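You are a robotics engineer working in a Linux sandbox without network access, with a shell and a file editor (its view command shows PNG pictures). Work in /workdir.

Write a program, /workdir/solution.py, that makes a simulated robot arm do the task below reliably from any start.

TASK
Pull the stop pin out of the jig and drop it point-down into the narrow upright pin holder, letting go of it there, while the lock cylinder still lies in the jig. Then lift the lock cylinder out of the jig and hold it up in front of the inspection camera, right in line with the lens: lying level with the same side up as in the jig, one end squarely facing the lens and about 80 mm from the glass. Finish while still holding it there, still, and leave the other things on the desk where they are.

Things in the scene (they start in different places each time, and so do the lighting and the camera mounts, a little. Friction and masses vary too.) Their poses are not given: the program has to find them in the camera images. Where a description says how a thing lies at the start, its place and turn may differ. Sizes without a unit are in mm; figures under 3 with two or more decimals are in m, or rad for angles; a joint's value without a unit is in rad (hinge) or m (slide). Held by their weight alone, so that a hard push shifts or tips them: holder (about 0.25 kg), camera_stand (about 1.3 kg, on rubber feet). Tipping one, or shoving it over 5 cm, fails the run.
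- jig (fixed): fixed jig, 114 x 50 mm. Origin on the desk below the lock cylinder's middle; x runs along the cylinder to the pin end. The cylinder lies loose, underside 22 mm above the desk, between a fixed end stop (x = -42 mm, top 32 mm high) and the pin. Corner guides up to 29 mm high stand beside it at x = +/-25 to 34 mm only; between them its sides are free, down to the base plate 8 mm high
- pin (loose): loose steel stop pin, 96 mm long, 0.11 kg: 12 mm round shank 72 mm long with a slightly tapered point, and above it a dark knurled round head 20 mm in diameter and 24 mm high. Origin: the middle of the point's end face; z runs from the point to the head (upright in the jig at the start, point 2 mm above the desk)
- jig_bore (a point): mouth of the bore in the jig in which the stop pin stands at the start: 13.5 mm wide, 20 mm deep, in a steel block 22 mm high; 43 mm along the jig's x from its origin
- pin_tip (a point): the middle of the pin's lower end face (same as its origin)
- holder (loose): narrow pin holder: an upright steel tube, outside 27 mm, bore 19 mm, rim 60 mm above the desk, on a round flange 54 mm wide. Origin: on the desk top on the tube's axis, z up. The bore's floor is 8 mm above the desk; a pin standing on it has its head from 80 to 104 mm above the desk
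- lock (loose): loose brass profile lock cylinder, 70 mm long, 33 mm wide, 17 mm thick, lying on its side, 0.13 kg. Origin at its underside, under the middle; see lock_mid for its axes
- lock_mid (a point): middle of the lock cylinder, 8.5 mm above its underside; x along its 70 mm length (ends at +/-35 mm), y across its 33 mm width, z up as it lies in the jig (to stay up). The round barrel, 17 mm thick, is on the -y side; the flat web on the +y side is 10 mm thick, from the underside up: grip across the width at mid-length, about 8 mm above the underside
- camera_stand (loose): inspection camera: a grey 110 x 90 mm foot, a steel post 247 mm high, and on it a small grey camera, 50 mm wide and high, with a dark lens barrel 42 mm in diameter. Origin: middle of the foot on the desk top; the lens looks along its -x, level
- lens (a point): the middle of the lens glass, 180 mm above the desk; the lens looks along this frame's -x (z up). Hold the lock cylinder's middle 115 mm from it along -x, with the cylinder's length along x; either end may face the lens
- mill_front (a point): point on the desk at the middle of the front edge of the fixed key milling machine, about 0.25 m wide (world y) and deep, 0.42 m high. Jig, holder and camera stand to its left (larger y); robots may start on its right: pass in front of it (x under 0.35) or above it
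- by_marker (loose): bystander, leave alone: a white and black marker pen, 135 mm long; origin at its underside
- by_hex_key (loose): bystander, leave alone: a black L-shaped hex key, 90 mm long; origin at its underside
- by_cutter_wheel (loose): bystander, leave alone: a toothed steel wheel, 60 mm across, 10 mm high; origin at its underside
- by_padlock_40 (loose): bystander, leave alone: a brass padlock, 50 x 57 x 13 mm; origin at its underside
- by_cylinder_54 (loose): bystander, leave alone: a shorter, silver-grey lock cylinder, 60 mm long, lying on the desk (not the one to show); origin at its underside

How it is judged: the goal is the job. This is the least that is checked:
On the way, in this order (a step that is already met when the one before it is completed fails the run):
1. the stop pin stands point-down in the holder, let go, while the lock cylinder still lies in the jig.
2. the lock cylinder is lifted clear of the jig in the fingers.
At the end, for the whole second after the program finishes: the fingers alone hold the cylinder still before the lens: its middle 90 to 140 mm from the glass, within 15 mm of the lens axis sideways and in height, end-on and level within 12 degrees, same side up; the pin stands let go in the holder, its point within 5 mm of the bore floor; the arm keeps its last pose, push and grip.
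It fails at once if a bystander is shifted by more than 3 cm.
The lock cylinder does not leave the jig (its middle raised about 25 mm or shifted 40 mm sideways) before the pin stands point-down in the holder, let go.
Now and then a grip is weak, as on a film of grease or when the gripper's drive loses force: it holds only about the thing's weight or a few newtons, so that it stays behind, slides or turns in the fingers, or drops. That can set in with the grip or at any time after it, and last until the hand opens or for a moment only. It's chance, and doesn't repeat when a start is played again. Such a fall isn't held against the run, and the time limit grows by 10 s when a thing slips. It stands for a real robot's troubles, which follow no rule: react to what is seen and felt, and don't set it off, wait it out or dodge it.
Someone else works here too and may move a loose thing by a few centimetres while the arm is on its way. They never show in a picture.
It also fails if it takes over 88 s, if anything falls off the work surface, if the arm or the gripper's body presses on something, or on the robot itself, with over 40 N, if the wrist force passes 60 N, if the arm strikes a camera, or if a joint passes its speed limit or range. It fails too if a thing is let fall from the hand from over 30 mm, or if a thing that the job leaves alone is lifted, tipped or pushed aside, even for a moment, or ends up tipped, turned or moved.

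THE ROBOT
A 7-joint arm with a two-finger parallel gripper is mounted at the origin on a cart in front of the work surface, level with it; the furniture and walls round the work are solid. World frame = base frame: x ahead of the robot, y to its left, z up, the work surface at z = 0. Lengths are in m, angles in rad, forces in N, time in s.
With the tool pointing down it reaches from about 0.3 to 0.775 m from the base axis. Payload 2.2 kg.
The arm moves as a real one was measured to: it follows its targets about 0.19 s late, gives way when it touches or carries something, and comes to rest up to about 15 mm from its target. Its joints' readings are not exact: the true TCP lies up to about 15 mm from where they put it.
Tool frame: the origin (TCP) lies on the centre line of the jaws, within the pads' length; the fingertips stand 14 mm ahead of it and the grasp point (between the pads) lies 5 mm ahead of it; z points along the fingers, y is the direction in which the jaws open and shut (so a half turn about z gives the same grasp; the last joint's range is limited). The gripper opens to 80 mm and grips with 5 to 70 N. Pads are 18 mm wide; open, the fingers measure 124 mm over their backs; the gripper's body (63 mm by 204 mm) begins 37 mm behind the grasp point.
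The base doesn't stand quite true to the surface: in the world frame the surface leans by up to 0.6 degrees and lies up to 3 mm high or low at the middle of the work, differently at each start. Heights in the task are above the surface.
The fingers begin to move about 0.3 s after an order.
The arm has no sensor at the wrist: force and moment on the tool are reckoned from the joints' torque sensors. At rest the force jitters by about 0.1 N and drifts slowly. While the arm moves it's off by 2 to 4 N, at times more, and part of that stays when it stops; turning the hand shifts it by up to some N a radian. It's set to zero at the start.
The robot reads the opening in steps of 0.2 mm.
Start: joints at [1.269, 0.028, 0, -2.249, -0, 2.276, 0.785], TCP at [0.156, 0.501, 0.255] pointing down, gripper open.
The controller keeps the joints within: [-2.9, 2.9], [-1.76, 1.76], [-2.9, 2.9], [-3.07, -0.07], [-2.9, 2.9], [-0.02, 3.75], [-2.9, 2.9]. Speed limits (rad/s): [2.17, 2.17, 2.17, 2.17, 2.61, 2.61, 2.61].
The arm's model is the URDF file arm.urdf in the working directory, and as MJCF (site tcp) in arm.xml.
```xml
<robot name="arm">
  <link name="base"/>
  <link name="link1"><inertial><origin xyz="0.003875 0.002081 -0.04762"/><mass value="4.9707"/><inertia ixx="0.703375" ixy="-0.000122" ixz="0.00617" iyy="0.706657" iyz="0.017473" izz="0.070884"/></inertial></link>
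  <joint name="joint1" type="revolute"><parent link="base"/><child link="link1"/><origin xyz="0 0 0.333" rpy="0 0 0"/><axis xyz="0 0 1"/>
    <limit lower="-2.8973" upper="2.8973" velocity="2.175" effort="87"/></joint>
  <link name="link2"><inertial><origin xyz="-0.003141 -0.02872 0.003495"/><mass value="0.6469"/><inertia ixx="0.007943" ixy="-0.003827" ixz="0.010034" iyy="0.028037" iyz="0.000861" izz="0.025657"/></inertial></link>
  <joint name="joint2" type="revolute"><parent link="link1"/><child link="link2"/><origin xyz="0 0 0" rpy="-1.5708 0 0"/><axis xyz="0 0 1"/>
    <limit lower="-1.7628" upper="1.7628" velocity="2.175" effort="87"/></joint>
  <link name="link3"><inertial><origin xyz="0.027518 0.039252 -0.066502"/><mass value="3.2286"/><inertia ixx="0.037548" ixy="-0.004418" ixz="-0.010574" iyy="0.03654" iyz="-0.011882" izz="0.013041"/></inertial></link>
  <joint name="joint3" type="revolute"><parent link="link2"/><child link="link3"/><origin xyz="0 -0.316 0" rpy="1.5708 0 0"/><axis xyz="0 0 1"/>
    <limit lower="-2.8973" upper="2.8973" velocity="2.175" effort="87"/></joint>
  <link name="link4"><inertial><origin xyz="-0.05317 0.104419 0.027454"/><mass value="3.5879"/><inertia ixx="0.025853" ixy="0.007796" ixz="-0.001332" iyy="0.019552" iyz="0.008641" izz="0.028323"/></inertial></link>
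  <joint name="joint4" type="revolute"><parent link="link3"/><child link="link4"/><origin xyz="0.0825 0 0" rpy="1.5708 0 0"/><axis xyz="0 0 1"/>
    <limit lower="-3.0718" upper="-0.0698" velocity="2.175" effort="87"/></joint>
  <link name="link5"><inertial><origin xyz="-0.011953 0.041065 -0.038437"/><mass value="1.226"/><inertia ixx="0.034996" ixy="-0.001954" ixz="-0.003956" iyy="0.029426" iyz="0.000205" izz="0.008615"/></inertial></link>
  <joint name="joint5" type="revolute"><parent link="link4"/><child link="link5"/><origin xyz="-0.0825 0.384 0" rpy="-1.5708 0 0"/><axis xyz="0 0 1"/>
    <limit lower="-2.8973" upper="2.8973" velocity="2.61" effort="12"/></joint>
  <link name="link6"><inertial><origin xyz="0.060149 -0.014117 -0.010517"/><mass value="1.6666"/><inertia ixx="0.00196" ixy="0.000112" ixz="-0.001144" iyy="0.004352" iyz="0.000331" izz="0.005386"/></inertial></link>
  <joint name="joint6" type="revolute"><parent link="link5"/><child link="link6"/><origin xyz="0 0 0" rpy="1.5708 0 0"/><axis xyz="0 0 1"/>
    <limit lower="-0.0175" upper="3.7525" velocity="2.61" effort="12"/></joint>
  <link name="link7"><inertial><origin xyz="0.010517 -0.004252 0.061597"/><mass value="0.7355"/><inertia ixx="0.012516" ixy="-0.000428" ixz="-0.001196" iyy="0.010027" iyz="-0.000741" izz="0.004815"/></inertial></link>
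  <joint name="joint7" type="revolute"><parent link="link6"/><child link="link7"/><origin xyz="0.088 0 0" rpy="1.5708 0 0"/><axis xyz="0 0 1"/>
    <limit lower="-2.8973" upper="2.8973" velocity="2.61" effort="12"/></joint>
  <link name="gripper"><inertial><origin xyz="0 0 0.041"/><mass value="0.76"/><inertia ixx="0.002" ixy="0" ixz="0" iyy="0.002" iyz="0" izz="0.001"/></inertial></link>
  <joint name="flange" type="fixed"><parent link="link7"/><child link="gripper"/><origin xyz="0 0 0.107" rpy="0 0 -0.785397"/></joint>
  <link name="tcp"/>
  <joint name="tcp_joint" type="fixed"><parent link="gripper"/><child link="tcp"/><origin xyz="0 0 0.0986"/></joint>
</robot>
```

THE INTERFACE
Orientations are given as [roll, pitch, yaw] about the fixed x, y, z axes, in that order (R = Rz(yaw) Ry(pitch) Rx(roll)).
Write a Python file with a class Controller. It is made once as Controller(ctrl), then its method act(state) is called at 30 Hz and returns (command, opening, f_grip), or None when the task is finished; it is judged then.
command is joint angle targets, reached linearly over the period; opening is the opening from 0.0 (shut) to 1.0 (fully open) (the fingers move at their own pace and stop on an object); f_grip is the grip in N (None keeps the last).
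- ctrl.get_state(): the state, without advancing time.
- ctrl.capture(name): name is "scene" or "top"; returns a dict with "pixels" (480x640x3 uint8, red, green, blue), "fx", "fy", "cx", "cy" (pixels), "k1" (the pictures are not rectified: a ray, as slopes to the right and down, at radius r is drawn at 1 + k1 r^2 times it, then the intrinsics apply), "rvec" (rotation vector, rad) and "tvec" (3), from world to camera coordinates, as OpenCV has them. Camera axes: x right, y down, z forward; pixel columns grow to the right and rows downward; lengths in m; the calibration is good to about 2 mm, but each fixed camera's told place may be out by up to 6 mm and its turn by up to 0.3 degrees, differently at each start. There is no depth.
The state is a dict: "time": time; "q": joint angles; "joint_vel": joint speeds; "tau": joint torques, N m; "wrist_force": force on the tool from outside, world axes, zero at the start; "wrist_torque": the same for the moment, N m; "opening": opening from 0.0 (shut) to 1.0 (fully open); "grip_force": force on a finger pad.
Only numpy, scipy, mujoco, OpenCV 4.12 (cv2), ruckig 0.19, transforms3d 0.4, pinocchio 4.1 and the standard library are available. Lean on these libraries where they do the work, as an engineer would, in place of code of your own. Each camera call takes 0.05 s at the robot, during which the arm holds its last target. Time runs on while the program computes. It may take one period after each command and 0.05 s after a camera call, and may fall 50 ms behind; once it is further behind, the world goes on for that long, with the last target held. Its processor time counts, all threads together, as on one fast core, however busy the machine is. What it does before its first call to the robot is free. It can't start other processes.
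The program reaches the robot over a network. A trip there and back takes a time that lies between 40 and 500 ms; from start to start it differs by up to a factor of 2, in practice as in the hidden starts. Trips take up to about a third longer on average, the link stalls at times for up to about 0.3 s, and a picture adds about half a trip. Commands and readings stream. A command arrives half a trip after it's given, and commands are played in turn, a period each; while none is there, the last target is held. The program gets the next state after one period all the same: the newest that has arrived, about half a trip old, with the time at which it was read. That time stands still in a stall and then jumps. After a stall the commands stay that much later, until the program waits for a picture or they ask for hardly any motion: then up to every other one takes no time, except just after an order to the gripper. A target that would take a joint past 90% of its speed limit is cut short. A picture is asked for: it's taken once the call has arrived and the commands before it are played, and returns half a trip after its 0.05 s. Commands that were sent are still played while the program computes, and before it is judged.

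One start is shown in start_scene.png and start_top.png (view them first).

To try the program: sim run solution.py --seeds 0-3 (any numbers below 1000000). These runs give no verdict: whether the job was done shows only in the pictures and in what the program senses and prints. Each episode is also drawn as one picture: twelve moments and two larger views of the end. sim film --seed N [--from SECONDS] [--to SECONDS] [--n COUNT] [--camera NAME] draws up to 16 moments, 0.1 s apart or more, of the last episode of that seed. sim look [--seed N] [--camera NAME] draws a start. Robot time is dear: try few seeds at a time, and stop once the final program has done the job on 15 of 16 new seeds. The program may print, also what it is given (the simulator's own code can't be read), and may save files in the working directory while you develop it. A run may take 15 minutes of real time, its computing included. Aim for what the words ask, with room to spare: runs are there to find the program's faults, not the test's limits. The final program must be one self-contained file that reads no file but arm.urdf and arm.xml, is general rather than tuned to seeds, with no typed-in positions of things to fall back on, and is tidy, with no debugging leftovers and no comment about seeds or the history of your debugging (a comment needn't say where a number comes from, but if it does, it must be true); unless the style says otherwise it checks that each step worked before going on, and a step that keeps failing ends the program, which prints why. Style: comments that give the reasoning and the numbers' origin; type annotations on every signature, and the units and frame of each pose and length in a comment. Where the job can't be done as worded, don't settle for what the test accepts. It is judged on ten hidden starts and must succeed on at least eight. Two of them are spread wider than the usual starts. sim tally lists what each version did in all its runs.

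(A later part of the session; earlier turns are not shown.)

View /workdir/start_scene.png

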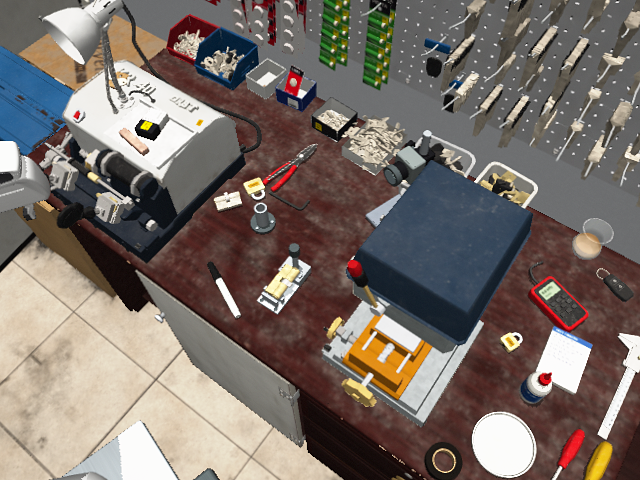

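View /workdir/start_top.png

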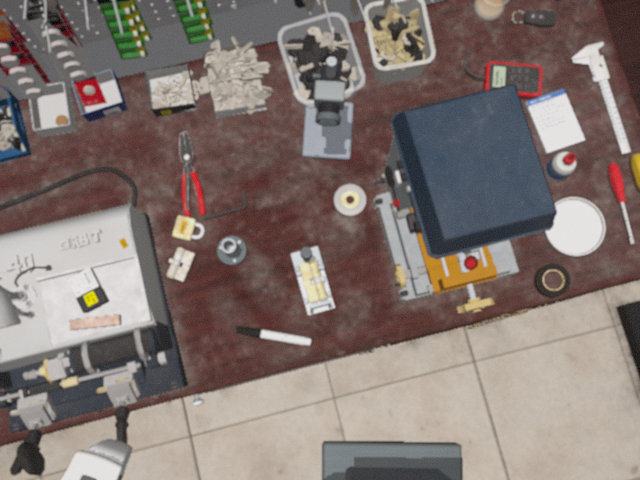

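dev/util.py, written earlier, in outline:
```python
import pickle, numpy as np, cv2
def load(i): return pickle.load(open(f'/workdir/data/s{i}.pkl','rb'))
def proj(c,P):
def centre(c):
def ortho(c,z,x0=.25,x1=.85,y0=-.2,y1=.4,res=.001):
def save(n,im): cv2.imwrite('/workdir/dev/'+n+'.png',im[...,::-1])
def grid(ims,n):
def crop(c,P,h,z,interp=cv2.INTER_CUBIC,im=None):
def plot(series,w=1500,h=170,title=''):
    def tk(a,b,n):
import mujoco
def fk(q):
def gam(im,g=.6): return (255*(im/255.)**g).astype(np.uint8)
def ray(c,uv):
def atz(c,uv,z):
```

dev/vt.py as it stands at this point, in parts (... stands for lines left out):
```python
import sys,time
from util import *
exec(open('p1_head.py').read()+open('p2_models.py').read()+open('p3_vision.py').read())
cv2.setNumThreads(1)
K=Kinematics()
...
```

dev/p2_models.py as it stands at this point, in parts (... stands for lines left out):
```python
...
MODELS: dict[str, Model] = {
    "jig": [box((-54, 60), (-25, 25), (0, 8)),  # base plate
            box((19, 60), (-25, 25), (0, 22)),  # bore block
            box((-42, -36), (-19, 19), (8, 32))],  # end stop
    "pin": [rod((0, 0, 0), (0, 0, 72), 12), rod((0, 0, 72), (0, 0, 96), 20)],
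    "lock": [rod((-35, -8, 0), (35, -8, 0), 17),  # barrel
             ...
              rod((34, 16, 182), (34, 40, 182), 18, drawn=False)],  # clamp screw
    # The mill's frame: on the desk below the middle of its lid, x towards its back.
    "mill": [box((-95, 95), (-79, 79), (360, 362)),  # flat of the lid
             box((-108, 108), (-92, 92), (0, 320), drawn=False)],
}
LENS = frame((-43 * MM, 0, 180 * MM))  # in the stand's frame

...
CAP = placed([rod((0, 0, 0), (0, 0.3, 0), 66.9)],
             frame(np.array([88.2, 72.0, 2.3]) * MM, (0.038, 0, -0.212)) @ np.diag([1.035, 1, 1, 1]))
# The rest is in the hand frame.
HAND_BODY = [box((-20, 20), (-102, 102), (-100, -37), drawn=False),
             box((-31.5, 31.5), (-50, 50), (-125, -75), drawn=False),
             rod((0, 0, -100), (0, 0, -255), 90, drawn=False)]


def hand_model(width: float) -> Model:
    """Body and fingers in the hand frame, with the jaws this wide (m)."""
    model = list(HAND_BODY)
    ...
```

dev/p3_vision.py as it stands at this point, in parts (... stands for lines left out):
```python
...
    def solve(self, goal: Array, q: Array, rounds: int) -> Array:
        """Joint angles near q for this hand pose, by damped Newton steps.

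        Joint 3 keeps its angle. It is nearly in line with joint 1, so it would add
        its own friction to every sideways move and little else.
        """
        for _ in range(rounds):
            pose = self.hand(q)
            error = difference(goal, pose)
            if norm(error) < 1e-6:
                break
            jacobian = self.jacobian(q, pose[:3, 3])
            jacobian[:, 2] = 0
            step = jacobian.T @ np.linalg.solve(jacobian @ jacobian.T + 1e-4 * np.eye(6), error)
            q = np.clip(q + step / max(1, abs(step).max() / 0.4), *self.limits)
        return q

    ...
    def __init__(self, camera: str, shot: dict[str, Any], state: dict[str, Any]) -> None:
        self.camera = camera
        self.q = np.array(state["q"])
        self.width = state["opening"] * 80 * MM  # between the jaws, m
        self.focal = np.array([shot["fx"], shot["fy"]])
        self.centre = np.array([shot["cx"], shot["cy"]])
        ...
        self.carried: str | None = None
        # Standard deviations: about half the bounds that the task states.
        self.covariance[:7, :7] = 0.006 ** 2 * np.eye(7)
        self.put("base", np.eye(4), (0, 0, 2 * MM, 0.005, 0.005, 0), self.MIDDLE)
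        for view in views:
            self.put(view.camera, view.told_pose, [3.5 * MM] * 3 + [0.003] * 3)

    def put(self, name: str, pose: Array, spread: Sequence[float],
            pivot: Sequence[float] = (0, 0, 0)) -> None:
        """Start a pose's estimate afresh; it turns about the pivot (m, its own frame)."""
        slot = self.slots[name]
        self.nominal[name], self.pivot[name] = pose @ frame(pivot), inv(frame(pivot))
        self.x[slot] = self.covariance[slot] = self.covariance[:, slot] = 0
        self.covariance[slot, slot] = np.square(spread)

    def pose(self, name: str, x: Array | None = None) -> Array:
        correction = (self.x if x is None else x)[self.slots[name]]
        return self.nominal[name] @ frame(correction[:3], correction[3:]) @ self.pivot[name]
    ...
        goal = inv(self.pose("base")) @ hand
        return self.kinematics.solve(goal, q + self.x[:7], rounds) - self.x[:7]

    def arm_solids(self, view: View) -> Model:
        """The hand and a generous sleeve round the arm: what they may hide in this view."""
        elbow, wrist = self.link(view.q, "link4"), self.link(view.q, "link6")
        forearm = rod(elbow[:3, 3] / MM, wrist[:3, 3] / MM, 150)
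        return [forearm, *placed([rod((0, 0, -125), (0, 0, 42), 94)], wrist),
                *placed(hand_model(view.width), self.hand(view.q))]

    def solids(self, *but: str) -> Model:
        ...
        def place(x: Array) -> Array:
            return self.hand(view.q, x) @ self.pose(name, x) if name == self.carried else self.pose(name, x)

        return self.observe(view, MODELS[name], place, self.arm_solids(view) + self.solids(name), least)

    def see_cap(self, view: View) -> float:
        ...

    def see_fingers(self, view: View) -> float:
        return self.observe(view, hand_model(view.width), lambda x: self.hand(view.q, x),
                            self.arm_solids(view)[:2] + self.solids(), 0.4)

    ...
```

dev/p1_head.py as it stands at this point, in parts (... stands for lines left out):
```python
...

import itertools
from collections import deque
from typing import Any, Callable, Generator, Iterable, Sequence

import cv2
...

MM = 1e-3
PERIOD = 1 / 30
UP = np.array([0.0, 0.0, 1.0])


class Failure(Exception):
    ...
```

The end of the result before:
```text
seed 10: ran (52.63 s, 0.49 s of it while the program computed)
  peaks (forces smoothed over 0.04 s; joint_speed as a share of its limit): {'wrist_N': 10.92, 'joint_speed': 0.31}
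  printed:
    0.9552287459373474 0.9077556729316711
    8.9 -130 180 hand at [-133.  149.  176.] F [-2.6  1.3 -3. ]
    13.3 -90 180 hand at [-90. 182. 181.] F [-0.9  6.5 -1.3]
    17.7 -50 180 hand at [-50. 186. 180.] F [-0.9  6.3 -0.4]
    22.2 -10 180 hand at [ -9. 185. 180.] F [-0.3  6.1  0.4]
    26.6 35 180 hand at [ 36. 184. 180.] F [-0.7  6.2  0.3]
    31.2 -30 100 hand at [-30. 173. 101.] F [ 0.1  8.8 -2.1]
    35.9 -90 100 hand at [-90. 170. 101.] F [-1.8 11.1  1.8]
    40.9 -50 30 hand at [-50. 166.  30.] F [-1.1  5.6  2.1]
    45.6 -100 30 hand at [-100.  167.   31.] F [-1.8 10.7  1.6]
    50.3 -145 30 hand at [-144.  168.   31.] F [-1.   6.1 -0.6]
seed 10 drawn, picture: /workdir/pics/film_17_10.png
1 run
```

```bash
cd /workdir/dev; python -c "
from util import *
log=pickle.load(open('../data/touch.pkl','rb'))
t=np.array([l[0]['time'] for l in log]);F=np.array([l[0]['wrist_force'] for l in log]);M=np.array([l[0]['wrist_torque'] for l in log])
P=np.array([fk(l[0]['q'])[0] for l in log]);W=np.array([fk(l[2])[0] for l in log])
a=np.radians(16);R=np.array([[np.cos(a),-np.sin(a),0],[np.sin(a),np.cos(a),0],[0,0,1]]);F=F@R;M=M@R;P=P@R;W=W@R
for T in (13.3,17.7,22.2,26.6,31.2,35.9,40.9,45.6,50.3):
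    k=(t>T-.05)&(t<T+.3);b=(t>T-1.2)&(t<T-.6);f=F[k].mean(0)-F[b].mean(0);m=M[k].mean(0)-M[b].mean(0);print(T,f,m,'height above ref',(-m[0]-.1*f[2])/f[1],'x',(m[2]-.1*f[0])/f[1])
k=t<28
save('a',np.vstack([plot([(t[k],np.clip((P-np.roll(W,5,0))[k,j]*1e3,-6,6)) for j in range(3)],h=300),plot([(t,F[:,j]) for j in range(3)],h=300)]))
"
```

View /workdir/dev/a.png

```text
13.3 [-2.22  8.09  0.4 ] [ 1.05  0.29 -0.22] height above ref -0.13436787994072932 x -9.532499727068996e-05
17.7 [-2.03  7.74 -1.15] [ 1.51  0.12 -0.08] height above ref -0.18030028637272583 x 0.015658963660895482
22.2 [-1.88  8.33  0.91] [ 1.29  0.33 -0.16] height above ref -0.16637761873542906 x 0.0035207018505332205
26.6 [-1.02  7.16  0.93] [ 1.17  0.34 -0.07] height above ref -0.1763361097706105 x 0.004201454159164274
31.2 [-0.04  4.32 -1.51] [ 0.44 -0.09 -0.08] height above ref -0.0661169617435 x -0.01866320050284577
35.9 [-1.32  5.75  1.19] [0.37 0.2  0.03] height above ref -0.08474495296652322 x 0.02811073160180529
40.9 [-1.63  8.12  2.5 ] [ 0.94  0.27 -0.25] height above ref -0.14678558698985614 x -0.010183450347483849
45.6 [-0.81  4.93  0.71] [ 0.84  0.07 -0.08] height above ref -0.1846707132295567 x 0.00010419119356470064
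50.3 [-0.27  3.73 -0.03] [ 0.48  0.02 -0.06] height above ref -0.12776241312434003 x -0.008434441470407342
```

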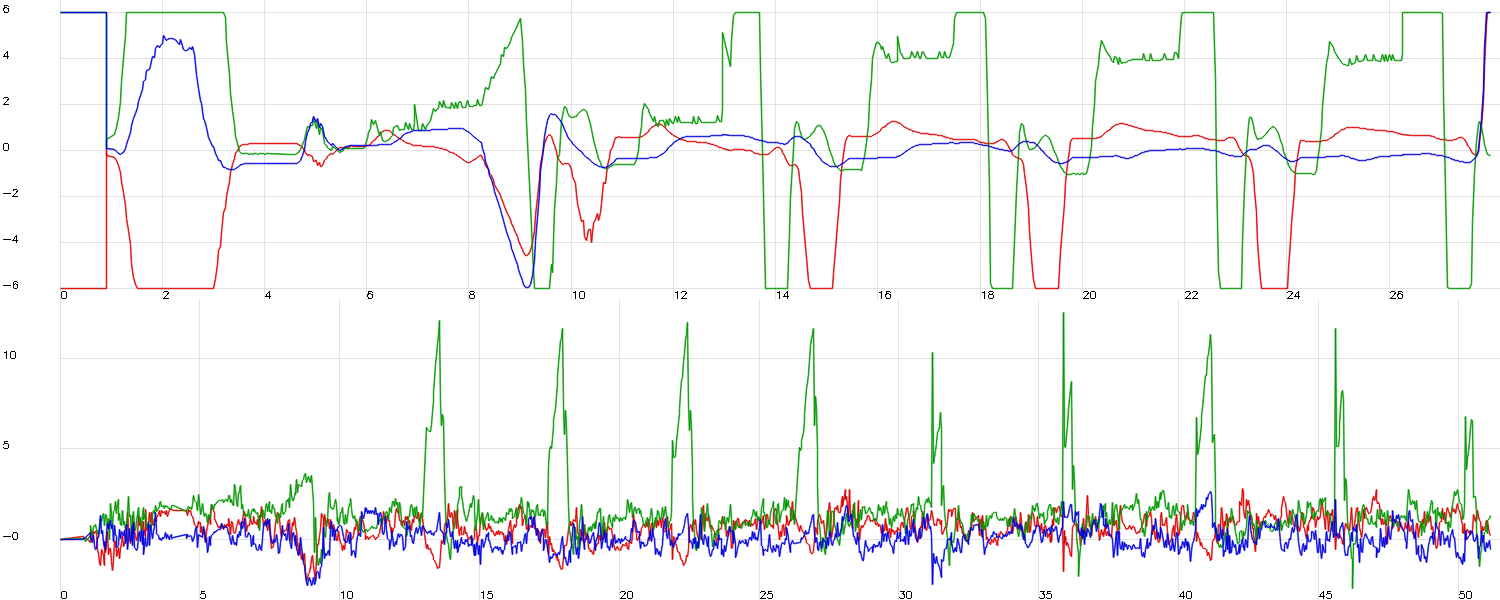

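```bash
cd /workdir/dev; python - <<'E'
s=open('p2_models.py').read()
s=s.replace('''            box((-42, -36), (-19, 19), (8, 32))],  # end stop''','''            box((-42, -36), (-19, 19), (8, 32)),  # end stop
            *(box((25 * a, 34 * a), (17 * b, 21 * b), (8, 29), drawn=False)  # corner guides
              for a in (-1, 1) for b in (-1, 1))],''')
s=s.replace('''             box((-108, 108), (-92, 92), (0, 320), drawn=False)],
}''','''             # Head and cross slide: their left faces are where the hand touched them.
             box((-112, 112), (-92, 84), (200, 359), drawn=False),
             box((-175, 0), (-92, 68), (0, 200), drawn=False),
             box((0, 112), (-92, 84), (0, 200), drawn=False),  # column
             box((-140, 70), (-100, 118), (0, 25), drawn=False),  # base plate
             rod((-110, 66, 250), (-137, 66, 420), 24, drawn=False)],  # feed lever
}
PIN_IN_JIG = frame((43 * MM, 0, 2 * MM))  # in the jig's frame
LOCK_IN_JIG = frame((0, 0, 30.5 * MM))  # in the jig's frame
LOADED_JIG = MODELS["jig"] + placed(MODELS["pin"], PIN_IN_JIG) + placed(MODELS["lock"], LOCK_IN_JIG)
BORE_FLOOR, RIM = 8 * MM, 60 * MM  # of the holder, above the desk
STOWED_PIN = [rod((0, 0, 60), (0, 0, 105), 32)]  # holder's frame: room for the head as it leans
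DUPLICATOR = [box((-230, 170), (540, 900), (0, 200))]  # mill's frame: the machine on the far left''')
s=s.replace("(-20, 20), (-102, 102)","(-20, 20), (-104, 102)")
s=s.replace('''def hand_model(''','''def body_spheres() -> Array:
    """The gripper's body and link 7 as spheres: rows of centre and radius, m, hand frame."""
    # The body is 42 mm thick at its lower edge and ends, and 63 mm only at the flange.
    shell = [(side * (13 + 10 * (1 - abs(y) / 100) * (-z - 45) / 48), y, z, 8)
             for side in (-1, 0, 1) for y in range(-96, 95, 10) for z in range(-93, -44, 12)]
    neck = [(0, 0, z, 46) for z in range(-250, -129, 20)]
    handle = [(x, y, -138, 18) for x in (-12, 12) for y in (50, 70)]
    return np.array(shell + neck + handle) * MM


def hand_model(''')
open('p2_models.py','w').write(s)
s=open('p3_vision.py').read()
s=s.replace('''        Joint 3 keeps its angle. It is nearly in line with joint 1, so it would add
        its own friction to every sideways move and little else.
        """
''','''        Joint 3 is used sparingly. It is nearly in line with joint 1, so it would add
        its own friction to every sideways move and little else.
        """
        weight = np.array([1, 1, 0.3, 1, 1, 1, 1])
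''').replace('''            jacobian = self.jacobian(q, pose[:3, 3])
            jacobian[:, 2] = 0
''','''            jacobian = self.jacobian(q, pose[:3, 3]) * weight
''').replace("np.clip(q + step /","np.clip(q + weight * step /")
s=s.replace('''    def arm_solids(self, view: View) -> Model:
        """The hand and a generous sleeve round the arm: what they may hide in this view."""
        elbow, wrist = self.link(view.q, "link4"), self.link(view.q, "link6")''','''    def arm_solids(self, q: Array, width: float) -> Model:
        """Forearm, wrist and hand (jaws width m apart), roughly: enough to tell what they hide."""
        elbow, wrist = self.link(q, "link4"), self.link(q, "link6")''').replace("placed(hand_model(view.width), self.hand(view.q))]","placed(hand_model(width), self.hand(q))]").replace("self.arm_solids(view)","self.arm_solids(view.q, view.width)").replace('state["opening"] * 80 * MM','state["opening"] * JAW_SPAN')
open('p3_vision.py','w').write(s)
s=open('p1_head.py').read()
s=s.replace("UP = np.array([0.0, 0.0, 1.0])\n","JAW_SPAN = 80 * MM\nUP = np.array([0.0, 0.0, 1.0])\nDOWNWARD = np.diag([1.0, -1.0, -1.0, 1.0])  # turns a frame with z up into a hand pointing down\n")
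open('p1_head.py','w').write(s)
E
cat > p5_robot.py <<'E'
# ---------------------------------------------------------------------------- planning

class Planner:
    """Chooses hand poses and routes that keep the 204 mm wide hand clear of things."""

    MARGIN = 12 * MM  # wanted clearance: several times the errors of tracking and estimation
    BODY = body_spheres()

    def __init__(self, world: World) -> None:
        self.world = world
        self.pin_stowed = False

    def obstacles(self, *but: str) -> Model:
        solids = self.world.solids(*but) + placed(DUPLICATOR, self.world.pose("mill"))
        return solids + placed(STOWED_PIN, self.world.pose("holder")) if self.pin_stowed else solids

    def clearance(self, q: Array, width: float, obstacles: Model, with_load: bool = False) -> float:
        """Least gap (m) from hand and wrist to the obstacles and the desk, jaws width m apart."""
        world = self.world
        # The fingers have to work close to things: their negative radius lets 4 mm do as margin.
        fingers = [(x * MM, side * (width / 2 + y * MM), z * MM, 4 * MM - self.MARGIN)
                   for side in (-1, 1) for x in (-9, 9)
                   for y, z in ((0, 9), (6, 9), (12, 9), (14, -8), (22, -22))]
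        spheres = np.vstack([self.BODY, fingers])
        if with_load and world.carried:
            load = placed(MODELS[world.carried], world.pose(world.carried))
            points = np.vstack([solid.edges(UP)[0][::3] for solid in load])
            spheres = np.vstack([spheres, np.c_[points, np.zeros(len(points))]])
        wrist = apply(world.link(q, "link6"), np.outer((-0.08, -0.04, 0), UP))
        centres = np.vstack([apply(world.hand(q), spheres[:, :3]), wrist])
        radii = np.r_[spheres[:, 3], [55 * MM] * len(wrist)]
        gaps = [centres[:, 2]] + [solid.distance(centres) for solid in obstacles]
        return float((np.min(gaps, 0) - radii).min())

    def reach(self, hand: Array) -> Array | None:
        """Joint readings for a hand pose, with the elbow up; None if there are none."""
        bearing = heading(hand[:3, 3])
        twist = (bearing - heading(hand[:3, 1]) + 0.75 * np.pi) % (2 * np.pi) - np.pi
        q = self.world.readings(hand, np.array([bearing, 0.3, 0, -2, 0, 2.3, twist]), 25)
        return q if norm(difference(hand, self.world.hand(q))) < 0.5 * MM else None

    def strain(self, hand: Array, rise: float, width: float, obstacles: Model,
               watched: Array | None = None) -> float:
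        """The cost of working at a hand pose, coming from rise (m) above it.

        It grows as the hand gets short of room or reach, and with the share of the watched
        points (m, hand frame) that the arm hides from the scene camera.
        """
        q = self.reach(hand)
        if q is None:
            return np.inf
        room = abs(q - self.world.kinematics.limits).min()
        cost = 0.05 * abs(q[6] - 0.8) + 0.1 * abs(q[4]) + 3 * max(0, 0.3 - room)
        if watched is not None:
            eye = self.world.camera("scene")[:3, 3]
            hidden = [s.hides(apply(hand, watched), eye) for s in self.world.arm_solids(q, width)]
            cost += 2 * np.any(hidden, 0).mean() ** 2
        gap = min(self.clearance(self.world.readings(raised(hand, height), q), width, obstacles)
                  for height in np.linspace(0, rise, int(rise / 0.03) + 1))
        return cost + 2 * max(0, 1 - gap / self.MARGIN) ** 2

    @staticmethod
    def cheapest(options: Iterable[tuple[float, Array]],
                 strain: Callable[[Array], float]) -> tuple[float, Array]:
        """Of (dislike, pose) options, the least sum of dislike and strain, and its pose."""
        least, best = np.inf, np.eye(4)
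        for dislike, pose in sorted(options, key=lambda option: option[0]):
            if dislike >= least:
                break
            cost = dislike + strain(pose)
            if cost < least:
                least, best = cost, pose
        return least, best

    def route(self, start: Array, goal: Array, width: float) -> list[Array]:
        """Joint waypoints: straight there if that is clear, else over or round what is in the way."""
        obstacles = self.obstacles()
        ends = (start, goal)
        enough = min(20 * MM, *(self.clearance(q, width, obstacles, True) - 2 * MM for q in ends))
        widest, best = -np.inf, [start, goal]
        for shift in ((0, 0, 0), (0, 0, 0.05), (-0.06, 0.02, 0.05), (0, 0.04, 0.12), (-0.12, 0.04, 0.12)):
            detour = [self.world.readings(frame(shift) @ self.world.hand(q), q, 10) for q in ends]
            way = [start, *detour, goal] if any(shift) else [start, goal]
            gap = min(self.clearance(q, width, obstacles, True) for a, b in zip(way, way[1:])
                      for q in np.linspace(a, b, int(abs(b - a).max() / 0.08) + 4))
            if gap > widest:
                widest, best = gap, way
            if gap >= enough:
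                break
        return best


# ------------------------------------------------------------------------------ motion

class Slip(Exception):
    """The thing being carried has left the fingers."""


class Robot:
    """Moves and looks. While something is carried, every period checks that it is still there."""

    GRIP = 50.0  # N
    TOUCH = 6.0  # N: above the 2 to 4 N by which the force reading is off in motion

    def __init__(self, ctrl: Any, kinematics: Kinematics, state: dict[str, Any]) -> None:
        self.ctrl = ctrl
        self.state = state
        self.servo = Servo(kinematics, np.array(state["q"]))
        self.first_views = [self.look("top"), self.look("scene")]
        self.world = World(kinematics, self.first_views)
        self.planner = Planner(self.world)
        self.jaws = JAW_SPAN  # ordered width, m
        self.held_width = 0.0  # m, when the carried thing was gripped

    @property
    def width(self) -> float:
        """Measured distance between the jaws, m."""
        return self.state["opening"] * JAW_SPAN

    @property
    def hand(self) -> Array:
        """Where the hand is."""
        return self.world.hand(self.state["q"])

    @property
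    def aim(self) -> Array:
        """Where the hand is meant to be."""
        return self.world.hand(self.servo.wanted)

    def look(self, camera: str) -> View:
        shot = self.ctrl.capture(camera)
        self.state = self.ctrl.get_state()
        return View(camera, shot, self.state)

    def wait(self, duration: float = PERIOD) -> Steps:
        for _ in range(round(duration / PERIOD)):
            yield
            if self.world.carried and self.width < self.held_width - 4 * MM:
                raise Slip

    def follow(self, path: Sequence[Array], duration: float, guarded: bool = False) -> Steps:
        """Follow joint waypoints with least jerk. Returns False if, guarded, it lands on something."""
        path = np.array(path)
        sweep = abs(np.diff(path, axis=0)).max() * (len(path) - 1)
        count = int(max(duration, sweep / 0.8) / PERIOD)  # peaks at 1.5 rad/s, 70% of the limit
        spline = make_interp_spline(np.linspace(0, 1, len(path)), path, 1)
        unloaded = self.state["wrist_force"][2]
        for u in np.arange(1, count + 1) / count:
            self.servo.wanted = spline(u ** 3 * (10 - 15 * u + 6 * u ** 2))
            yield from self.wait()
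            if guarded and self.state["wrist_force"][2] - unloaded > self.TOUCH:
                return False
        return True

    def line(self, goal: Array, speed: float, guarded: bool = False) -> Steps:
        """Move the hand straight to a pose at this mean speed (m/s). Returns as follow() does."""
        start, path = self.aim, [self.servo.wanted]
        for share in np.linspace(0, 1, 21)[1:]:
            path.append(self.world.readings(between(start, goal, share), path[-1]))
        return (yield from self.follow(path, self._duration(start, goal, speed), guarded))

    def travel(self, goal: Array) -> Steps:
        """Move the hand to a pose by a clear route."""
        q = self.planner.reach(goal)
        if q is None:
            raise Failure(f"the hand can't reach {goal[:3, 3].round(3)}")
        way = self.planner.route(self.servo.wanted, q, max(self.jaws, self.width))
        for leg in zip(way, way[1:]):
            yield from self.follow(leg, self._duration(*map(self.world.hand, leg), 0.2))

    @staticmethod
    def _duration(start: Array, goal: Array, speed: float) -> float:
        """Time (s) for a move; the root terms keep it under 0.65 m/s^2 and 3 rad/s^2."""
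        distance, angle = norm(difference(goal, start).reshape(2, 3), axis=1)
        return max(0.4, distance / speed, 3 * np.sqrt(distance), 1.4 * np.sqrt(angle))

    def settle(self, tolerance: float, point: Sequence[float] = (0, 0, 0)) -> Steps:
        """Wait, 2 s at most, until a point (hand frame) rests within tolerance (m) of its aim."""
        point, calm = np.array(point), 0
        for _ in range(round(2 / PERIOD)):
            read_at = self.state["time"]
            yield from self.wait()
            close = norm(apply(self.hand, point) - apply(self.aim, point)) < tolerance
            still = abs(self.state["joint_vel"]).max() < 0.02 and self.state["time"] > read_at
            calm = calm + 1 if close and still else 0
            if calm >= 3:
                return

    def open(self, width: float) -> Steps:
        """Open the jaws to width (m), leaving any carried thing where it is."""
        if name := self.world.carried:
            self.world.carried = None
            self.world.put(name, self.hand @ self.world.pose(name), np.zeros(6))
        self.jaws = width
        for _ in range(round(2 / PERIOD)):
            yield from self.wait()
            if self.width > width - 3 * MM:
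                self.servo.load = 0.0
                return
        raise Failure("the jaws don't open")

    def close(self) -> Steps:
        """Close the jaws until they stop, letting the arm give way as they centre it."""
        self.jaws, self.servo.trimming = 0.0, False
        before = last = self.width
        steady = 0
        for _ in range(round(2.5 / PERIOD)):
            read_at = self.state["time"]
            yield from self.wait()
            if self.state["time"] > read_at:
                steady = steady + 1 if abs(self.width - last) < 0.3 * MM else 0
                last = self.width
            if steady >= 4 and self.width < before - 2 * MM:
                break
        yield from self.line(self.hand, 0.05)
        self.held_width, self.servo.trimming = self.width, True


E
cat > p6_job.py <<'E'
# --------------------------------------------------------------------------------- job

class Job:
    """The task, step by step."""

    TRIES = 4
    DESK_AREA = np.array([(0.30, 0.02), (0.90, 0.52)])  # (x, y) corners: left of the mill
    # Hand poses: one that hides nothing on the desk, and two in full view of both cameras.
    LOOKOUT = frame((0.25, 0.33, 0.26), 0.5 * UP) @ DOWNWARD
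    CALIBRATION = [frame((0.40, 0.33, 0.28), 1.25 * UP) @ DOWNWARD,
                   frame((0.42, 0.22, 0.17), 1.2 * UP) @ frame(turn=(0, 0.25, 0)) @ DOWNWARD]
    PIN_JAWS, LOCK_JAWS = 48 * MM, 48 * MM

    def __init__(self, robot: Robot) -> None:
        self.robot, self.world, self.planner = robot, robot.world, robot.planner

    def run(self) -> Steps:
        self.survey()
        yield from self.calibrate()
        yield from self.persist("the pin won't go into the holder", self.stow_pin, self.seek_pin)
        yield from self.persist("the lock cylinder can't be shown", self.show_lock, self.seek_lock)

    def report(self, message: str) -> None:
        print(f"{self.robot.state['time']:5.1f} s  {message}")

    def persist(self, trouble: str, attempt: Callable[[], Steps], seek: Callable[[], Steps]) -> Steps:
        """Repeat a step until it works, looking for its thing afresh after each miss."""
        for _ in range(self.TRIES):
            try:
                if (yield from attempt()):
                    return
            except Slip:
                self.report(f"the {self.world.carried} slipped from the fingers")
                yield from self.robot.open(self.LOCK_JAWS)
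            if (yield from seek()):
                return
        raise Failure(f"{trouble} after {self.TRIES} tries")

    # ---- looking

    def survey(self) -> None:
        """Find everything in the first pictures, before the arm hides any of it."""
        world, views = self.world, self.robot.first_views
        right_of_work = np.array([(0.45, -0.2), (0.8, 0.15)])
        # Name, model, height of its main edges (m), area, yaws (degrees), least agreement.
        for name, model, level, area, yaws, least in (
                ("mill", MODELS["mill"], 0.361, right_of_work, range(-30, 46, 3), 0.45),
                ("stand", MODELS["stand"], 0.010, self.DESK_AREA, range(-72, 73, 4), 0.4),
                ("jig", LOADED_JIG, 0.015, self.DESK_AREA, range(0, 360, 5), 0.45),
                ("holder", MODELS["holder"], 0.007, self.DESK_AREA, [0], 0.55)):
            found = world.find(views[0], model, np.eye(4), level, area, np.radians(yaws), world.solids())
            if not found or found[0][0] < least:
                raise Failure(f"the {name} is not to be seen")
            world.put(name, found[0][1], (8 * MM, 8 * MM, 0, 0, 0, 0.04 * (len(yaws) > 1)))
            # The mill's model is too rough to say anything about how the cameras differ.
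            for view in views[:1] if name == "mill" else views:
                world.observe(view, model, partial(world.pose, name), world.solids(name), 0.4)
        self.expect_in_jig("pin", np.zeros(6))
        self.expect_in_jig("lock", np.zeros(6))

    def expect_in_jig(self, name: str, spread: Sequence[float]) -> None:
        self.world.put(name, self.world.pose("jig") @ (PIN_IN_JIG if name == "pin" else LOCK_IN_JIG), spread)

    def calibrate(self) -> Steps:
        """Show the hand to both cameras, to tie the joint readings to what they see."""
        self.robot.jaws = self.PIN_JAWS
        seen = 0
        for pose in self.CALIBRATION:
            yield from self.robot.travel(pose)
            yield from self.robot.settle(8 * MM)
            seen += self.see_hand([self.robot.look("top"), self.robot.look("scene")])
        if seen < 3:
            raise Failure("the cameras don't find the hand")
        self.expect_in_jig("pin", np.zeros(6))
        self.expect_in_jig("lock", np.zeros(6))

    def see_hand(self, views: Sequence[View]) -> int:
        """Refine the calibration; returns how many sightings went into it."""
        scores = [self.world.see_cap(view) for view in views]
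        if not self.world.carried:
            scores += [self.world.see_fingers(view) for view in views if view.camera == "scene"]
        return int(np.count_nonzero(scores))

    def see_again(self, name: str, views: Sequence[View]) -> bool:
        """Find the holder or the stand anew, as someone may have moved it by a few centimetres."""
        before = self.world.pose(name)
        turn, least = (0, 0.5) if name == "holder" else (0.06, 0.4)
        self.world.put(name, before, (16 * MM, 16 * MM, 0, 0, 0, turn))
        seen = any([self.world.see(view, name, least) for view in views])
        shift = norm(difference(self.world.pose(name), before)[:3])
        if shift > 6 * MM:
            self.report(f"the {name} has moved by {shift / MM:.0f} mm")
        return seen

    def stand_back(self) -> Steps:
        """Take the arm out of the way; returns a view from each camera."""
        robot = self.robot
        if robot.aim[2, 3] < 0.13:
            yield from robot.line(at_height(robot.aim, 0.14), 0.1)
        yield from robot.travel(self.LOOKOUT)
        yield from robot.settle(15 * MM)
        return [robot.look("top"), robot.look("scene")]

    # ---- picking up

    def pick(self, name: str, grasp: Array, jaws: float, rise: float, size: float, weight: float) -> Steps:
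        """Grip a thing from rise (m) above; returns whether the jaws closed on its size (m).

        grasp is the hand's pose in the thing's frame; weight is in N.
        """
        robot, world = self.robot, self.world
        robot.jaws = jaws
        yield from robot.travel(raised(world.pose(name) @ grasp, rise))
        yield from robot.settle(3 * MM)
        # A new sighting shifts the whole estimate a little; the thing goes along with the jig.
        from_jig = inv(world.pose("jig")) @ world.pose(name)
        self.see_hand([robot.look("top"), robot.look("scene")])
        thing = world.pose("jig") @ from_jig
        if not (yield from robot.line(thing @ grasp, 0.045, guarded=True)):
            self.report(f"the hand landed on something on its way to the {name}")
            return False
        yield from robot.settle(1 * MM)
        yield from robot.close()
        if abs(robot.width - size) > 3 * MM:
            self.report(f"the jaws closed to {robot.width / MM:.1f} mm, so not on the {name}")
            yield from robot.open(jaws)
            return False
        # The pads centre and align the thing, except along and about their own faces.
        miss = difference(inv(robot.hand) @ thing @ grasp, np.eye(4)) * (1, 0, 1, 0, 1, 0)
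        world.put(name, frame(miss[:3], miss[3:]) @ inv(grasp), np.zeros(6))
        world.carried, robot.servo.load = name, weight
        return True

    def doubt_grip(self, slide: float, turn: float) -> None:
        """Allow that the carried thing has slid (m) or turned (rad) between the pads."""
        pose = self.world.pose(self.world.carried)
        self.world.put(self.world.carried, pose, (1.5 * MM, 0.3 * MM, slide, 0.008, turn, 0), inv(pose))

    # ---- the pin

    def stow_pin(self) -> Steps:
        robot, world = self.robot, self.world
        if not (yield from self.pick("pin", self.plan_pin_grasp(), self.PIN_JAWS, 0.045, 20 * MM, 1.1)):
            return False
        sight = RIM + 30 * MM  # the point's height: the scene camera sees it clear of the rim
        head = apply(robot.hand @ world.pose("pin"), 84 * MM * UP)
        yield from robot.line(raised(robot.aim, sight + 84 * MM - head[2]), 0.06)
        for _ in range(self.TRIES):
            if (yield from self.aim_pin(sight)) and (yield from self.lower_pin()):
                break
            yield from robot.line(at_height(robot.aim @ world.pose("pin"), sight) @ inv(world.pose("pin")), 0.05)
        else:
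            raise Failure("the pin's point doesn't find the holder's bore")
        yield from robot.open(self.PIN_JAWS)
        yield from robot.line(raised(robot.aim, 0.07), 0.08)
        yield from robot.settle(5 * MM)
        return self.pin_in_holder([robot.look("scene")])

    def plan_pin_grasp(self) -> Array:
        """The hand's pose on the pin's head, in the pin's frame."""
        pin, obstacles = self.world.pose("pin"), self.planner.obstacles("pin")
        options = []
        for spin, pitch in np.radians(list(itertools.product(range(0, 360, 15), (0, -20, 20, -50, 50)))):
            grasp = frame(83 * MM * UP, spin * UP) @ frame(turn=(0, pitch, 0)) @ DOWNWARD
            hand = pin @ grasp
            hand = at_height(hand, max(hand[2, 3], 15 * MM))  # slanted fingertips clear the desk
            if hand[2, 2] < -0.6 and abs(hand[2, 1]) < 0.15:
                options.append((abs(pitch) + self.awry(hand), inv(pin) @ hand))
        cost, grasp = self.planner.cheapest(
            options, lambda g: self.planner.strain(pin @ g, 0.09, self.PIN_JAWS, obstacles))
        if np.isinf(cost):
            raise Failure("the pin is out of reach")
        return grasp

    def awry(self, hand: Array) -> float:
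        """0 when the scene camera looks between the jaws, rising as the hand's long side turns to it."""
        ray = hand[:3, 3] - self.world.camera("scene")[:3, 3]
        return float(abs(hand[:3, 1] @ ray) / norm(ray))

    def over_holder(self, height: float, hand: Array) -> Array:
        """The hand pose, turned much as this one, that holds the pin upright on the holder's axis
        with its point at height (m)."""
        in_hand = self.world.pose("pin")
        spin = heading((hand @ in_hand)[:3, 0])
        return frame(self.world.pose("holder")[:3, 3] + height * UP, spin * UP) @ inv(in_hand)

    def aim_pin(self, height: float) -> Steps:
        """Bring the pin's point over the holder at height (m); returns whether both were seen."""
        robot, world = self.robot, self.world
        self.doubt_grip(2 * MM, 0.03)
        used: list[Array] = []
        for _ in range(3):
            shank = apply(world.pose("pin"), np.outer(np.linspace(-0.03, 0.06, 10), UP))
            hands = [self.over_holder(height, frame(turn=spin * UP) @ robot.aim)
                     for spin in np.radians(range(0, 360, 10))]
            options = [(self.awry(hand) + 0.15 * norm(difference(hand, robot.aim)[3:]), hand) for hand in hands
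                       if all(norm(difference(hand, other)[3:]) > 0.6 for other in used[-1:])]
            strain = partial(self.planner.strain, rise=height, width=self.PIN_JAWS,
                             obstacles=self.planner.obstacles(), watched=shank)
            _, hand = self.planner.cheapest(options, lambda h: strain(raised(h, BORE_FLOOR - height)))
            yield from robot.travel(hand)
            yield from robot.settle(3 * MM)
            view, expected = robot.look("scene"), world.pose("pin")
            world.see_cap(view)
            if not self.see_again("holder", [view]):
                yield from robot.travel(frame((-0.12, 0, 0.03)) @ hand)
                yield from robot.settle(10 * MM)
                self.see_again("holder", [robot.look("top"), robot.look("scene")])
                continue
            seen = world.see(view, "pin", 0.5)
            if seen and (used or norm(difference(world.pose("pin"), expected)[:3]) < 3 * MM):
                return True
            # One picture can't tell a slide from a turn: look again with the hand turned.
            self.report("the pin has shifted in the fingers")
            self.doubt_grip(6 * MM, 0.15)
            if world.see(view, "pin", 0.45):
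                used.append(hand)
        return False

    def lower_pin(self) -> Steps:
        """Lower the pin to the bore's floor; returns False if it lands on the rim."""
        robot, point = self.robot, self.world.pose("pin")[:3, 3]
        yield from robot.line(self.over_holder(RIM + 8 * MM, robot.aim), 0.05)
        yield from robot.settle(0.8 * MM, point)
        if not (yield from robot.line(self.over_holder(BORE_FLOOR + 1 * MM, robot.aim), 0.03, guarded=True)):
            if apply(robot.hand, point)[2] > BORE_FLOOR + 15 * MM:
                self.report("the pin met the holder's rim")
                return False
            yield from robot.line(at_height(robot.aim, robot.hand[2, 3]), 0.03)
        yield from robot.settle(4 * MM)
        return apply(robot.hand, point)[2] < BORE_FLOOR + 15 * MM

    def pin_in_holder(self, views: Sequence[View]) -> bool:
        """Whether the pin is seen standing in the holder; it may lean by 0.13 rad in the bore."""
        world = self.world
        world.forget("pin")
        self.see_again("holder", views)
        world.put("pin", raised(world.pose("holder"), BORE_FLOOR), (MM, MM, 0, 0.06, 0.06, 0), frame(26 * MM * UP))
        self.planner.pin_stowed = all([world.see(view, "pin", 0.4) for view in views[::-1]])
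        if self.planner.pin_stowed:
            self.report("the pin stands in the holder")
        return self.planner.pin_stowed

    def seek_pin(self) -> Steps:
        """Find the pin after a miss; returns True if it stands in the holder after all."""
        views = yield from self.stand_back()
        if self.pin_in_holder(views):
            return True
        self.expect_in_jig("pin", (0.5 * MM, 0.5 * MM, 0, 0.03, 0.03, 0))
        if not all([self.world.see(view, "pin", 0.45) for view in views[::-1]]):
            self.find_fallen("pin", views, frame((-48 * MM, 0, 6 * MM), (0, 1.515, 0)))
        return False

    def find_fallen(self, name: str, views: Sequence[View], rest: Array) -> None:
        """Find a dropped thing; rest is its pose lying on the desk about the origin."""
        world = self.world
        found = world.find(views[0], MODELS[name], rest, 8 * MM, self.DESK_AREA, np.radians(range(0, 360, 6)))
        if not found or found[0][0] < 0.4:
            raise Failure(f"the {name} fell and is not to be seen")
        world.put(name, found[0][1], (4 * MM, 4 * MM, 4 * MM, 0.05, 0.05, 0.05))
        for view in views:
            world.see(view, name)

    # ---- the lock cylinder

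    def show_lock(self) -> Steps:
        robot, world = self.robot, self.world
        grasp = self.plan_lock_grasp()
        if not (yield from self.pick("lock", grasp, self.LOCK_JAWS, 0.07, 33.5 * MM, 1.3)):
            return False
        yield from robot.line(at_height(robot.aim, 0.13), 0.06)
        yield from robot.travel(self.plan_display(inv(world.pose("lock")))[1])
        for _ in range(self.TRIES):
            yield from robot.settle(2 * MM)
            views = [robot.look("top"), robot.look("scene")]
            self.see_hand(views)
            self.see_again("stand", views)
            goal = self.plan_display(inv(world.pose("lock")))[1]
            error = difference(goal, robot.hand)
            if norm(error[:3]) < 3 * MM and norm(error[3:]) < 0.04:
                robot.servo.trimming = False  # the arm has to be quite still
                yield from robot.wait(0.5)
                self.report("the lock cylinder is held before the lens")
                return True
            yield from robot.line(goal, 0.05)
        raise Failure("the lock cylinder doesn't come to rest before the lens")

    def plan_lock_grasp(self) -> Array:
        """The hand's pose in the lock's frame, with room both where it lies and before the lens.

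        Pitching about the jaws' axis swings the body past the stowed pin. Rolling by 19
        degrees, square to the diagonal from the barrel to the web's lower edge, swings it
        away from the mill.
        """
        lock, obstacles = self.world.pose("lock"), self.planner.obstacles("lock")
        options = []
        for shift, pitch, roll, spin in itertools.product(
                np.array([0, -6, 6, -12]) * MM, np.radians([0, -15, 15, -30, 30, -45, 45, -55]),
                np.radians([0, 19]), (0, np.pi)):
            grasp = (frame((shift, 0, 0 if roll else -2 * MM), (-roll, 0, 0)) @ frame(turn=(0, pitch, 0))
                     @ frame(turn=spin * UP) @ DOWNWARD)
            backwards = (lock @ grasp)[0, 0] < 0
            options.append((0.6 * abs(pitch) + 25 * abs(shift) + 2 * roll + 0.3 * backwards, grasp))

        def strain(grasp: Array) -> float:
            return self.planner.strain(lock @ grasp, 0.09, self.LOCK_JAWS, obstacles) + self.plan_display(grasp)[0]

        cost, grasp = self.planner.cheapest(options, strain)
        if np.isinf(cost):
            raise Failure("the lock cylinder or the lens is out of reach")
        return grasp

    def plan_display(self, grasp: Array) -> tuple[float, Array]:
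        """Cost and hand pose for showing the lock, held with this grasp (in its frame), to the lens.

        Only if the mill leaves the hand no room does it give way to the left, by up to
        half of what the task allows.
        """
        spot = self.world.pose("stand") @ LENS @ frame((-115 * MM, 0, 0))
        options = []
        for give, spin in itertools.product((0, 0.33, 0.67, 1), (0, np.pi)):
            hand = spot @ frame((-give * 8 * MM, give * 7.5 * MM, 0), (-give * 0.1, 0, 0)) @ frame(turn=spin * UP) @ grasp
            options.append((1.2 * give + 0.5 * (hand[0, 0] < 0), hand))
        return self.planner.cheapest(options, partial(
            self.planner.strain, rise=0, width=34 * MM, obstacles=self.planner.obstacles("lock")))

    def seek_lock(self) -> Steps:
        """Find the lock cylinder after a miss."""
        views = yield from self.stand_back()
        self.expect_in_jig("lock", (2 * MM, MM, 0, 0, 0, 0.02))
        if not all([self.world.see(view, "lock", 0.4) for view in views]):
            self.find_fallen("lock", views, frame(8.5 * MM * UP))
        return False


class Controller:
    """Runs the job one control period at a time."""

    def __init__(self, ctrl: Any) -> None:
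        cv2.setNumThreads(1)  # the time of all threads counts, so more would only add overhead
        self.ctrl = ctrl
        self.kinematics = Kinematics()
        self.robot: Robot | None = None
        self.steps: Steps | None = None

    def act(self, state: dict[str, Any]) -> tuple[Array, float, float] | None:
        """Joint targets (rad), opening (0 to 1) and grip (N); None when the job is over."""
        if self.robot is None:
            self.robot = Robot(self.ctrl, self.kinematics, state)
            self.steps = Job(self.robot).run()
        robot = self.robot
        robot.state = state
        try:
            next(self.steps)
        except StopIteration:
            return None
        except Failure as failure:
            print(f"Giving up: {failure}")
            return None
        return robot.servo.command(robot.state), robot.jaws / JAW_SPAN, robot.GRIP
E
python - <<'E'
s=open('p3_vision.py').read()
s=s.replace('''    def put(self, name: str, pose: Array, spread: Sequence[float],
            pivot: Sequence[float] = (0, 0, 0)) -> None:
        """Start a pose's estimate afresh; it turns about the pivot (m, its own frame)."""''','''    def put(self, name: str, pose: Array, spread: Sequence[float], pivot: Array = np.eye(4)) -> None:
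        """Start a pose's estimate afresh, with these standard deviations (m, rad) along and
        about the axes of pivot, which is a pose in the thing's own frame."""''').replace("pose @ frame(pivot), inv(frame(pivot))","pose @ pivot, inv(pivot)").replace("0.005, 0), self.MIDDLE)","0.005, 0), frame(self.MIDDLE))")
s=s.replace('''    def pose(self, name''','''    def forget(self, name: str) -> None:
        """Drop a thing whose whereabouts are no longer known."""
        self.put(name, np.eye(4), np.zeros(6))
        del self.nominal[name]

    def pose(self, name''')
open('p3_vision.py','w').write(s)
s=open('p1_head.py').read().replace("from typing","from functools import partial\nfrom typing");open('p1_head.py','w').write(s)
E
cat > dbg_tail.py <<'E'


# ---- development recorder
import pickle, copy, time as _t
np.set_printoptions(precision=1,suppress=True,linewidth=200)
REC=dict(log=[],shots=[],obs=[],txt=[])
def note(*a): REC['txt'].append(' '.join(map(str,a)))
_look=Robot.look
def look(s,cam):
    shot=s.ctrl.capture(cam); s.state=s.ctrl.get_state(); v=View(cam,shot,s.state); v.idx=len(REC['shots']); v.t=s.state['time']; REC['shots'].append((cam,shot,s.state)); return v
Robot.look=look
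_obs=World.observe
def obs(s,view,model,place,bl,least,*a,**k):
    nm=next((n for n,m in list(MODELS.items())+[('cap',CAP),('ljig',LOADED_JIG)] if m is model),'hand')
    snap=(s.x.copy(),s.covariance.astype(np.float32),dict(s.nominal),dict(s.pivot),s.carried)
    s.raw=(0,0);p0=place(s.x); r=_obs(s,view,model,place,bl,least,*a,**k); p=place(s.x); d=difference(p,p0)
    note('%5.1f #%d %s %s %.2f n=%d %s'%(view.t,view.idx,view.camera,nm,*s.raw,'ok' if r else 'NO'),p[:3,3]*1e3,'d',d[:3]*1e3,np.degrees(d[3:]))
    REC['obs'].append((view.idx,nm,r,p,s.camera(view.camera),snap)); return r
World.observe=obs
_se=World._search
def se(s,v,px,*a):
    r=_se(s,v,px,*a); s.raw=(r[0],len(px)); return r
World._search=se
_pick=Job.pick
def pick(s,name,grasp,*a):
    h=s.world.pose(name)@grasp; q=s.planner.reach(h)
    note('%5.1f pick'%s.robot.state['time'],name,grasp[:3,3]*1e3,'rpy',Rotation.from_matrix((h@DOWNWARD)[:3,:3]).as_euler('xyz',True),'clear %.1f'%(1e3*s.planner.clearance(q,.048,s.planner.obstacles(name))))
    r=yield from _pick(s,name,grasp,*a)
    note('%5.1f picked'%s.robot.state['time'],r,'width %.1f'%(s.robot.width*1e3),s.robot.state['grip_force'],(s.world.pose(name)@grasp)[:3,3]*1e3); return r
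Job.pick=pick
_close=Robot.close
def close(s):
    a=s.hand; yield from _close(s); note('   close shift',(inv(a)@s.hand)[:3,3]*1e3)
Robot.close=close
_rep=Job.report
def rep(s,m): note('%5.1f ** %s'%(s.robot.state['time'],m)); _rep(s,m)
Job.report=rep
_act=Controller.act
def dump():
    k=int(abs(REC['shots'][0][1]['tvec'][0])*1e7); pickle.dump(REC,open('/workdir/data/run_%d.pkl'%k,'wb')); return k
def act(s,st):
    try: r=_act(s,st)
    except Exception:
        import traceback; print(traceback.format_exc()); r=None
    REC['log'].append((st,s.robot.servo.wanted,s.robot.hand,s.robot.aim))
    if len(REC['log'])==1: print('KEY',dump())
    if r is None or (st['time']>84 and not hasattr(s,'late')): s.late=1; dump()
    return r
Controller.act=act
E
cat > build.sh <<'E'
cd /workdir/dev; cat p1_head.py p2_models.py p3_vision.py p4_servo.py p5_robot.py p6_job.py > ../solution.py; cat ../solution.py dbg_tail.py > dbg.py
E
cat > go.sh <<'E'
sh /workdir/dev/build.sh; cd /workdir; sim run dev/dbg.py --seeds $1 > dev/out.txt 2>&1; grep -v "KEY\|printed:" dev/out.txt
awk '/^seed [0-9]+:/{s=$2; sub(":","",s)} /KEY/{print "mv data/run_"$2".pkl data/r"s".pkl"}' dev/out.txt | sh
E
cat > txt.py <<'E'
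import pickle,sys
for s in sys.argv[1:]: print('--',s); print('\n'.join(pickle.load(open(f'/workdir/data/r{s}.pkl','rb'))['txt']))
E
sh go.sh 4; python txt.py 4
```

```text
seed 4: ran (28.12 s, 1.88 s of it while the program computed)
  peaks (forces smoothed over 0.04 s; joint_speed as a share of its limit): {'wrist_N': 2.85, 'joint_speed': 0.58}
     18.2 s  the pin stands in the holder
     26.8 s  the lock cylinder is held before the lens
seed 4 drawn, picture: /workdir/pics/film_18_4.png
1 run
-- 4
  0.1 #0 top mill 0.79 n=173 ok [627.9 -23.9   0. ] d [-0.1  0.1  0. ] [0.  0.  0.6]
  0.1 #0 top stand 0.76 n=194 ok [743.3 249.9   0. ] d [ 1.3 -0.1  0. ] [ 0.   0.  -0.3]
  0.2 #1 scene stand 0.65 n=173 ok [744.7 250.3   0. ] d [1.4 0.4 0. ] [0.  0.  0.1]
  0.1 #0 top ljig 0.76 n=172 ok [530.3 280.1   0. ] d [0.3 0.1 0. ] [0.  0.  1.4]
  0.2 #1 scene ljig 0.57 n=148 ok [530.4 280.    0. ] d [ 0.1 -0.1  0. ] [ 0.   0.  -0.1]
  0.1 #0 top holder 0.90 n=130 ok [434.1 367.    0. ] d [0.1 1.  0. ] [0. 0. 0.]
  0.2 #1 scene holder 0.85 n=161 ok [432.9 366.2   0. ] d [-1.1 -0.8  0. ] [0. 0. 0.]
  3.7 #2 top cap 0.95 n=140 ok [329.3 275.9 488.3] d [-2.4  2.5 -2.5] [-0.3  0.3  0.5]
  3.8 #3 scene cap 0.86 n=110 ok [329.  276.2 486. ] d [-0.3  0.3 -2.2] [-0.2  0.2  0. ]
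  3.8 #3 scene hand 0.46 n=103 ok [393.5 332.4 274.5] d [-1.3  1.1  0. ] [ 0.3  0.3 -0.2]
  5.6 #4 top cap 0.89 n=125 ok [370.9 215.3 392.9] d [ 0.2 -0.8 -0.3] [-0. -0. -0.]
  5.7 #5 scene cap 0.93 n=109 ok [371.5 215.3 392.4] d [ 0.6 -0.  -0.4] [ 0. -0. -0.]
  5.7 #5 scene hand 0.51 n=131 ok [421.3 219.4 169.7] d [-0. -0. -0.] [ 0.1  0.  -0.1]
  5.7 pick pin [ 0.  0. 83.] rpy [ 0.   0.  51.4] clear 44.7
  7.2 #6 top cap 0.95 n=140 ok [494.8 223.4 340.2] d [ 0.7 -0.7 -0. ] [ 0.1 -0.  -0.1]
  7.4 #7 scene cap 0.85 n=113 ok [494.9 223.4 340. ] d [ 0.1  0.  -0.2] [ 0.  0. -0.]
  7.4 #7 scene hand 0.49 n=56 ok [575.  260.  129.6] d [ 0.3 -0.3  0.2] [-0.  -0.1  0. ]
   close shift [ 0.4  0.2 -0.3]
  9.7 picked True width 17.7 49.96057502925396 [0.3 0.  0.6]
 12.7 #8 scene cap 0.88 n=112 ok [369.4 307.3 384.2] d [-0.2  0.4 -0.3] [0. 0. 0.]
 12.7 #8 scene holder 0.65 n=161 ok [437.2 364.5   0. ] d [-0.7 -0.3  0. ] [0. 0. 0.]
 12.7 #8 scene pin 0.58 n=60 ok [436.5 366.5  91.1] d [-0.5  2.1  1. ] [0.6 0.2 0. ]
 18.2 #9 scene holder 0.57 n=161 ok [437.3 364.9   0. ] d [-0. -0.  0.] [0. 0. 0.]
 18.2 #9 scene pin 0.55 n=53 ok [437.2 365.2   8. ] d [-0.1  0.3  0. ] [0.8 0.8 0. ]
 18.2 ** the pin stands in the holder
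 18.2 pick lock [ 0.  0. -2.] rpy [  0.    0.  -23.6] clear 18.2
 20.3 #10 top cap 0.95 n=140 ok [456.7 236.9 309.1] d [-0.  0.  0.] [0. 0. 0.]
 20.4 #11 scene cap 0.82 n=114 ok [456.7 237.  309. ] d [ 0.   0.1 -0.1] [ 0.  0. -0.]
 20.4 #11 scene hand 0.00 n=0 NO [534.4 278.2  98.4] d [0. 0. 0.] [0. 0. 0.]
   close shift [ 0.6 -1.5 -0.3]
 23.2 picked True width 31.6 49.72517291494089 [-0.7  0.   0.5]
 26.1 #12 top cap 0.95 n=136 ok [510.6 204.6 388. ] d [ 0.  -0.3  0. ] [ 0. -0. -0.]
 26.2 #13 scene cap 0.86 n=112 ok [510.7 204.6 387.9] d [ 0. -0. -0.] [-0.  0.  0.]
 26.1 #12 top stand 0.74 n=143 ok [750.2 249.1   0. ] d [ 0.5 -0.1  0. ] [0.  0.  0.2]
 26.2 #13 scene stand 0.63 n=152 ok [750.1 249.2   0. ] d [-0.1  0.1  0. ] [ 0.   0.  -0.1]
 26.8 ** the lock cylinder is held before the lens
```

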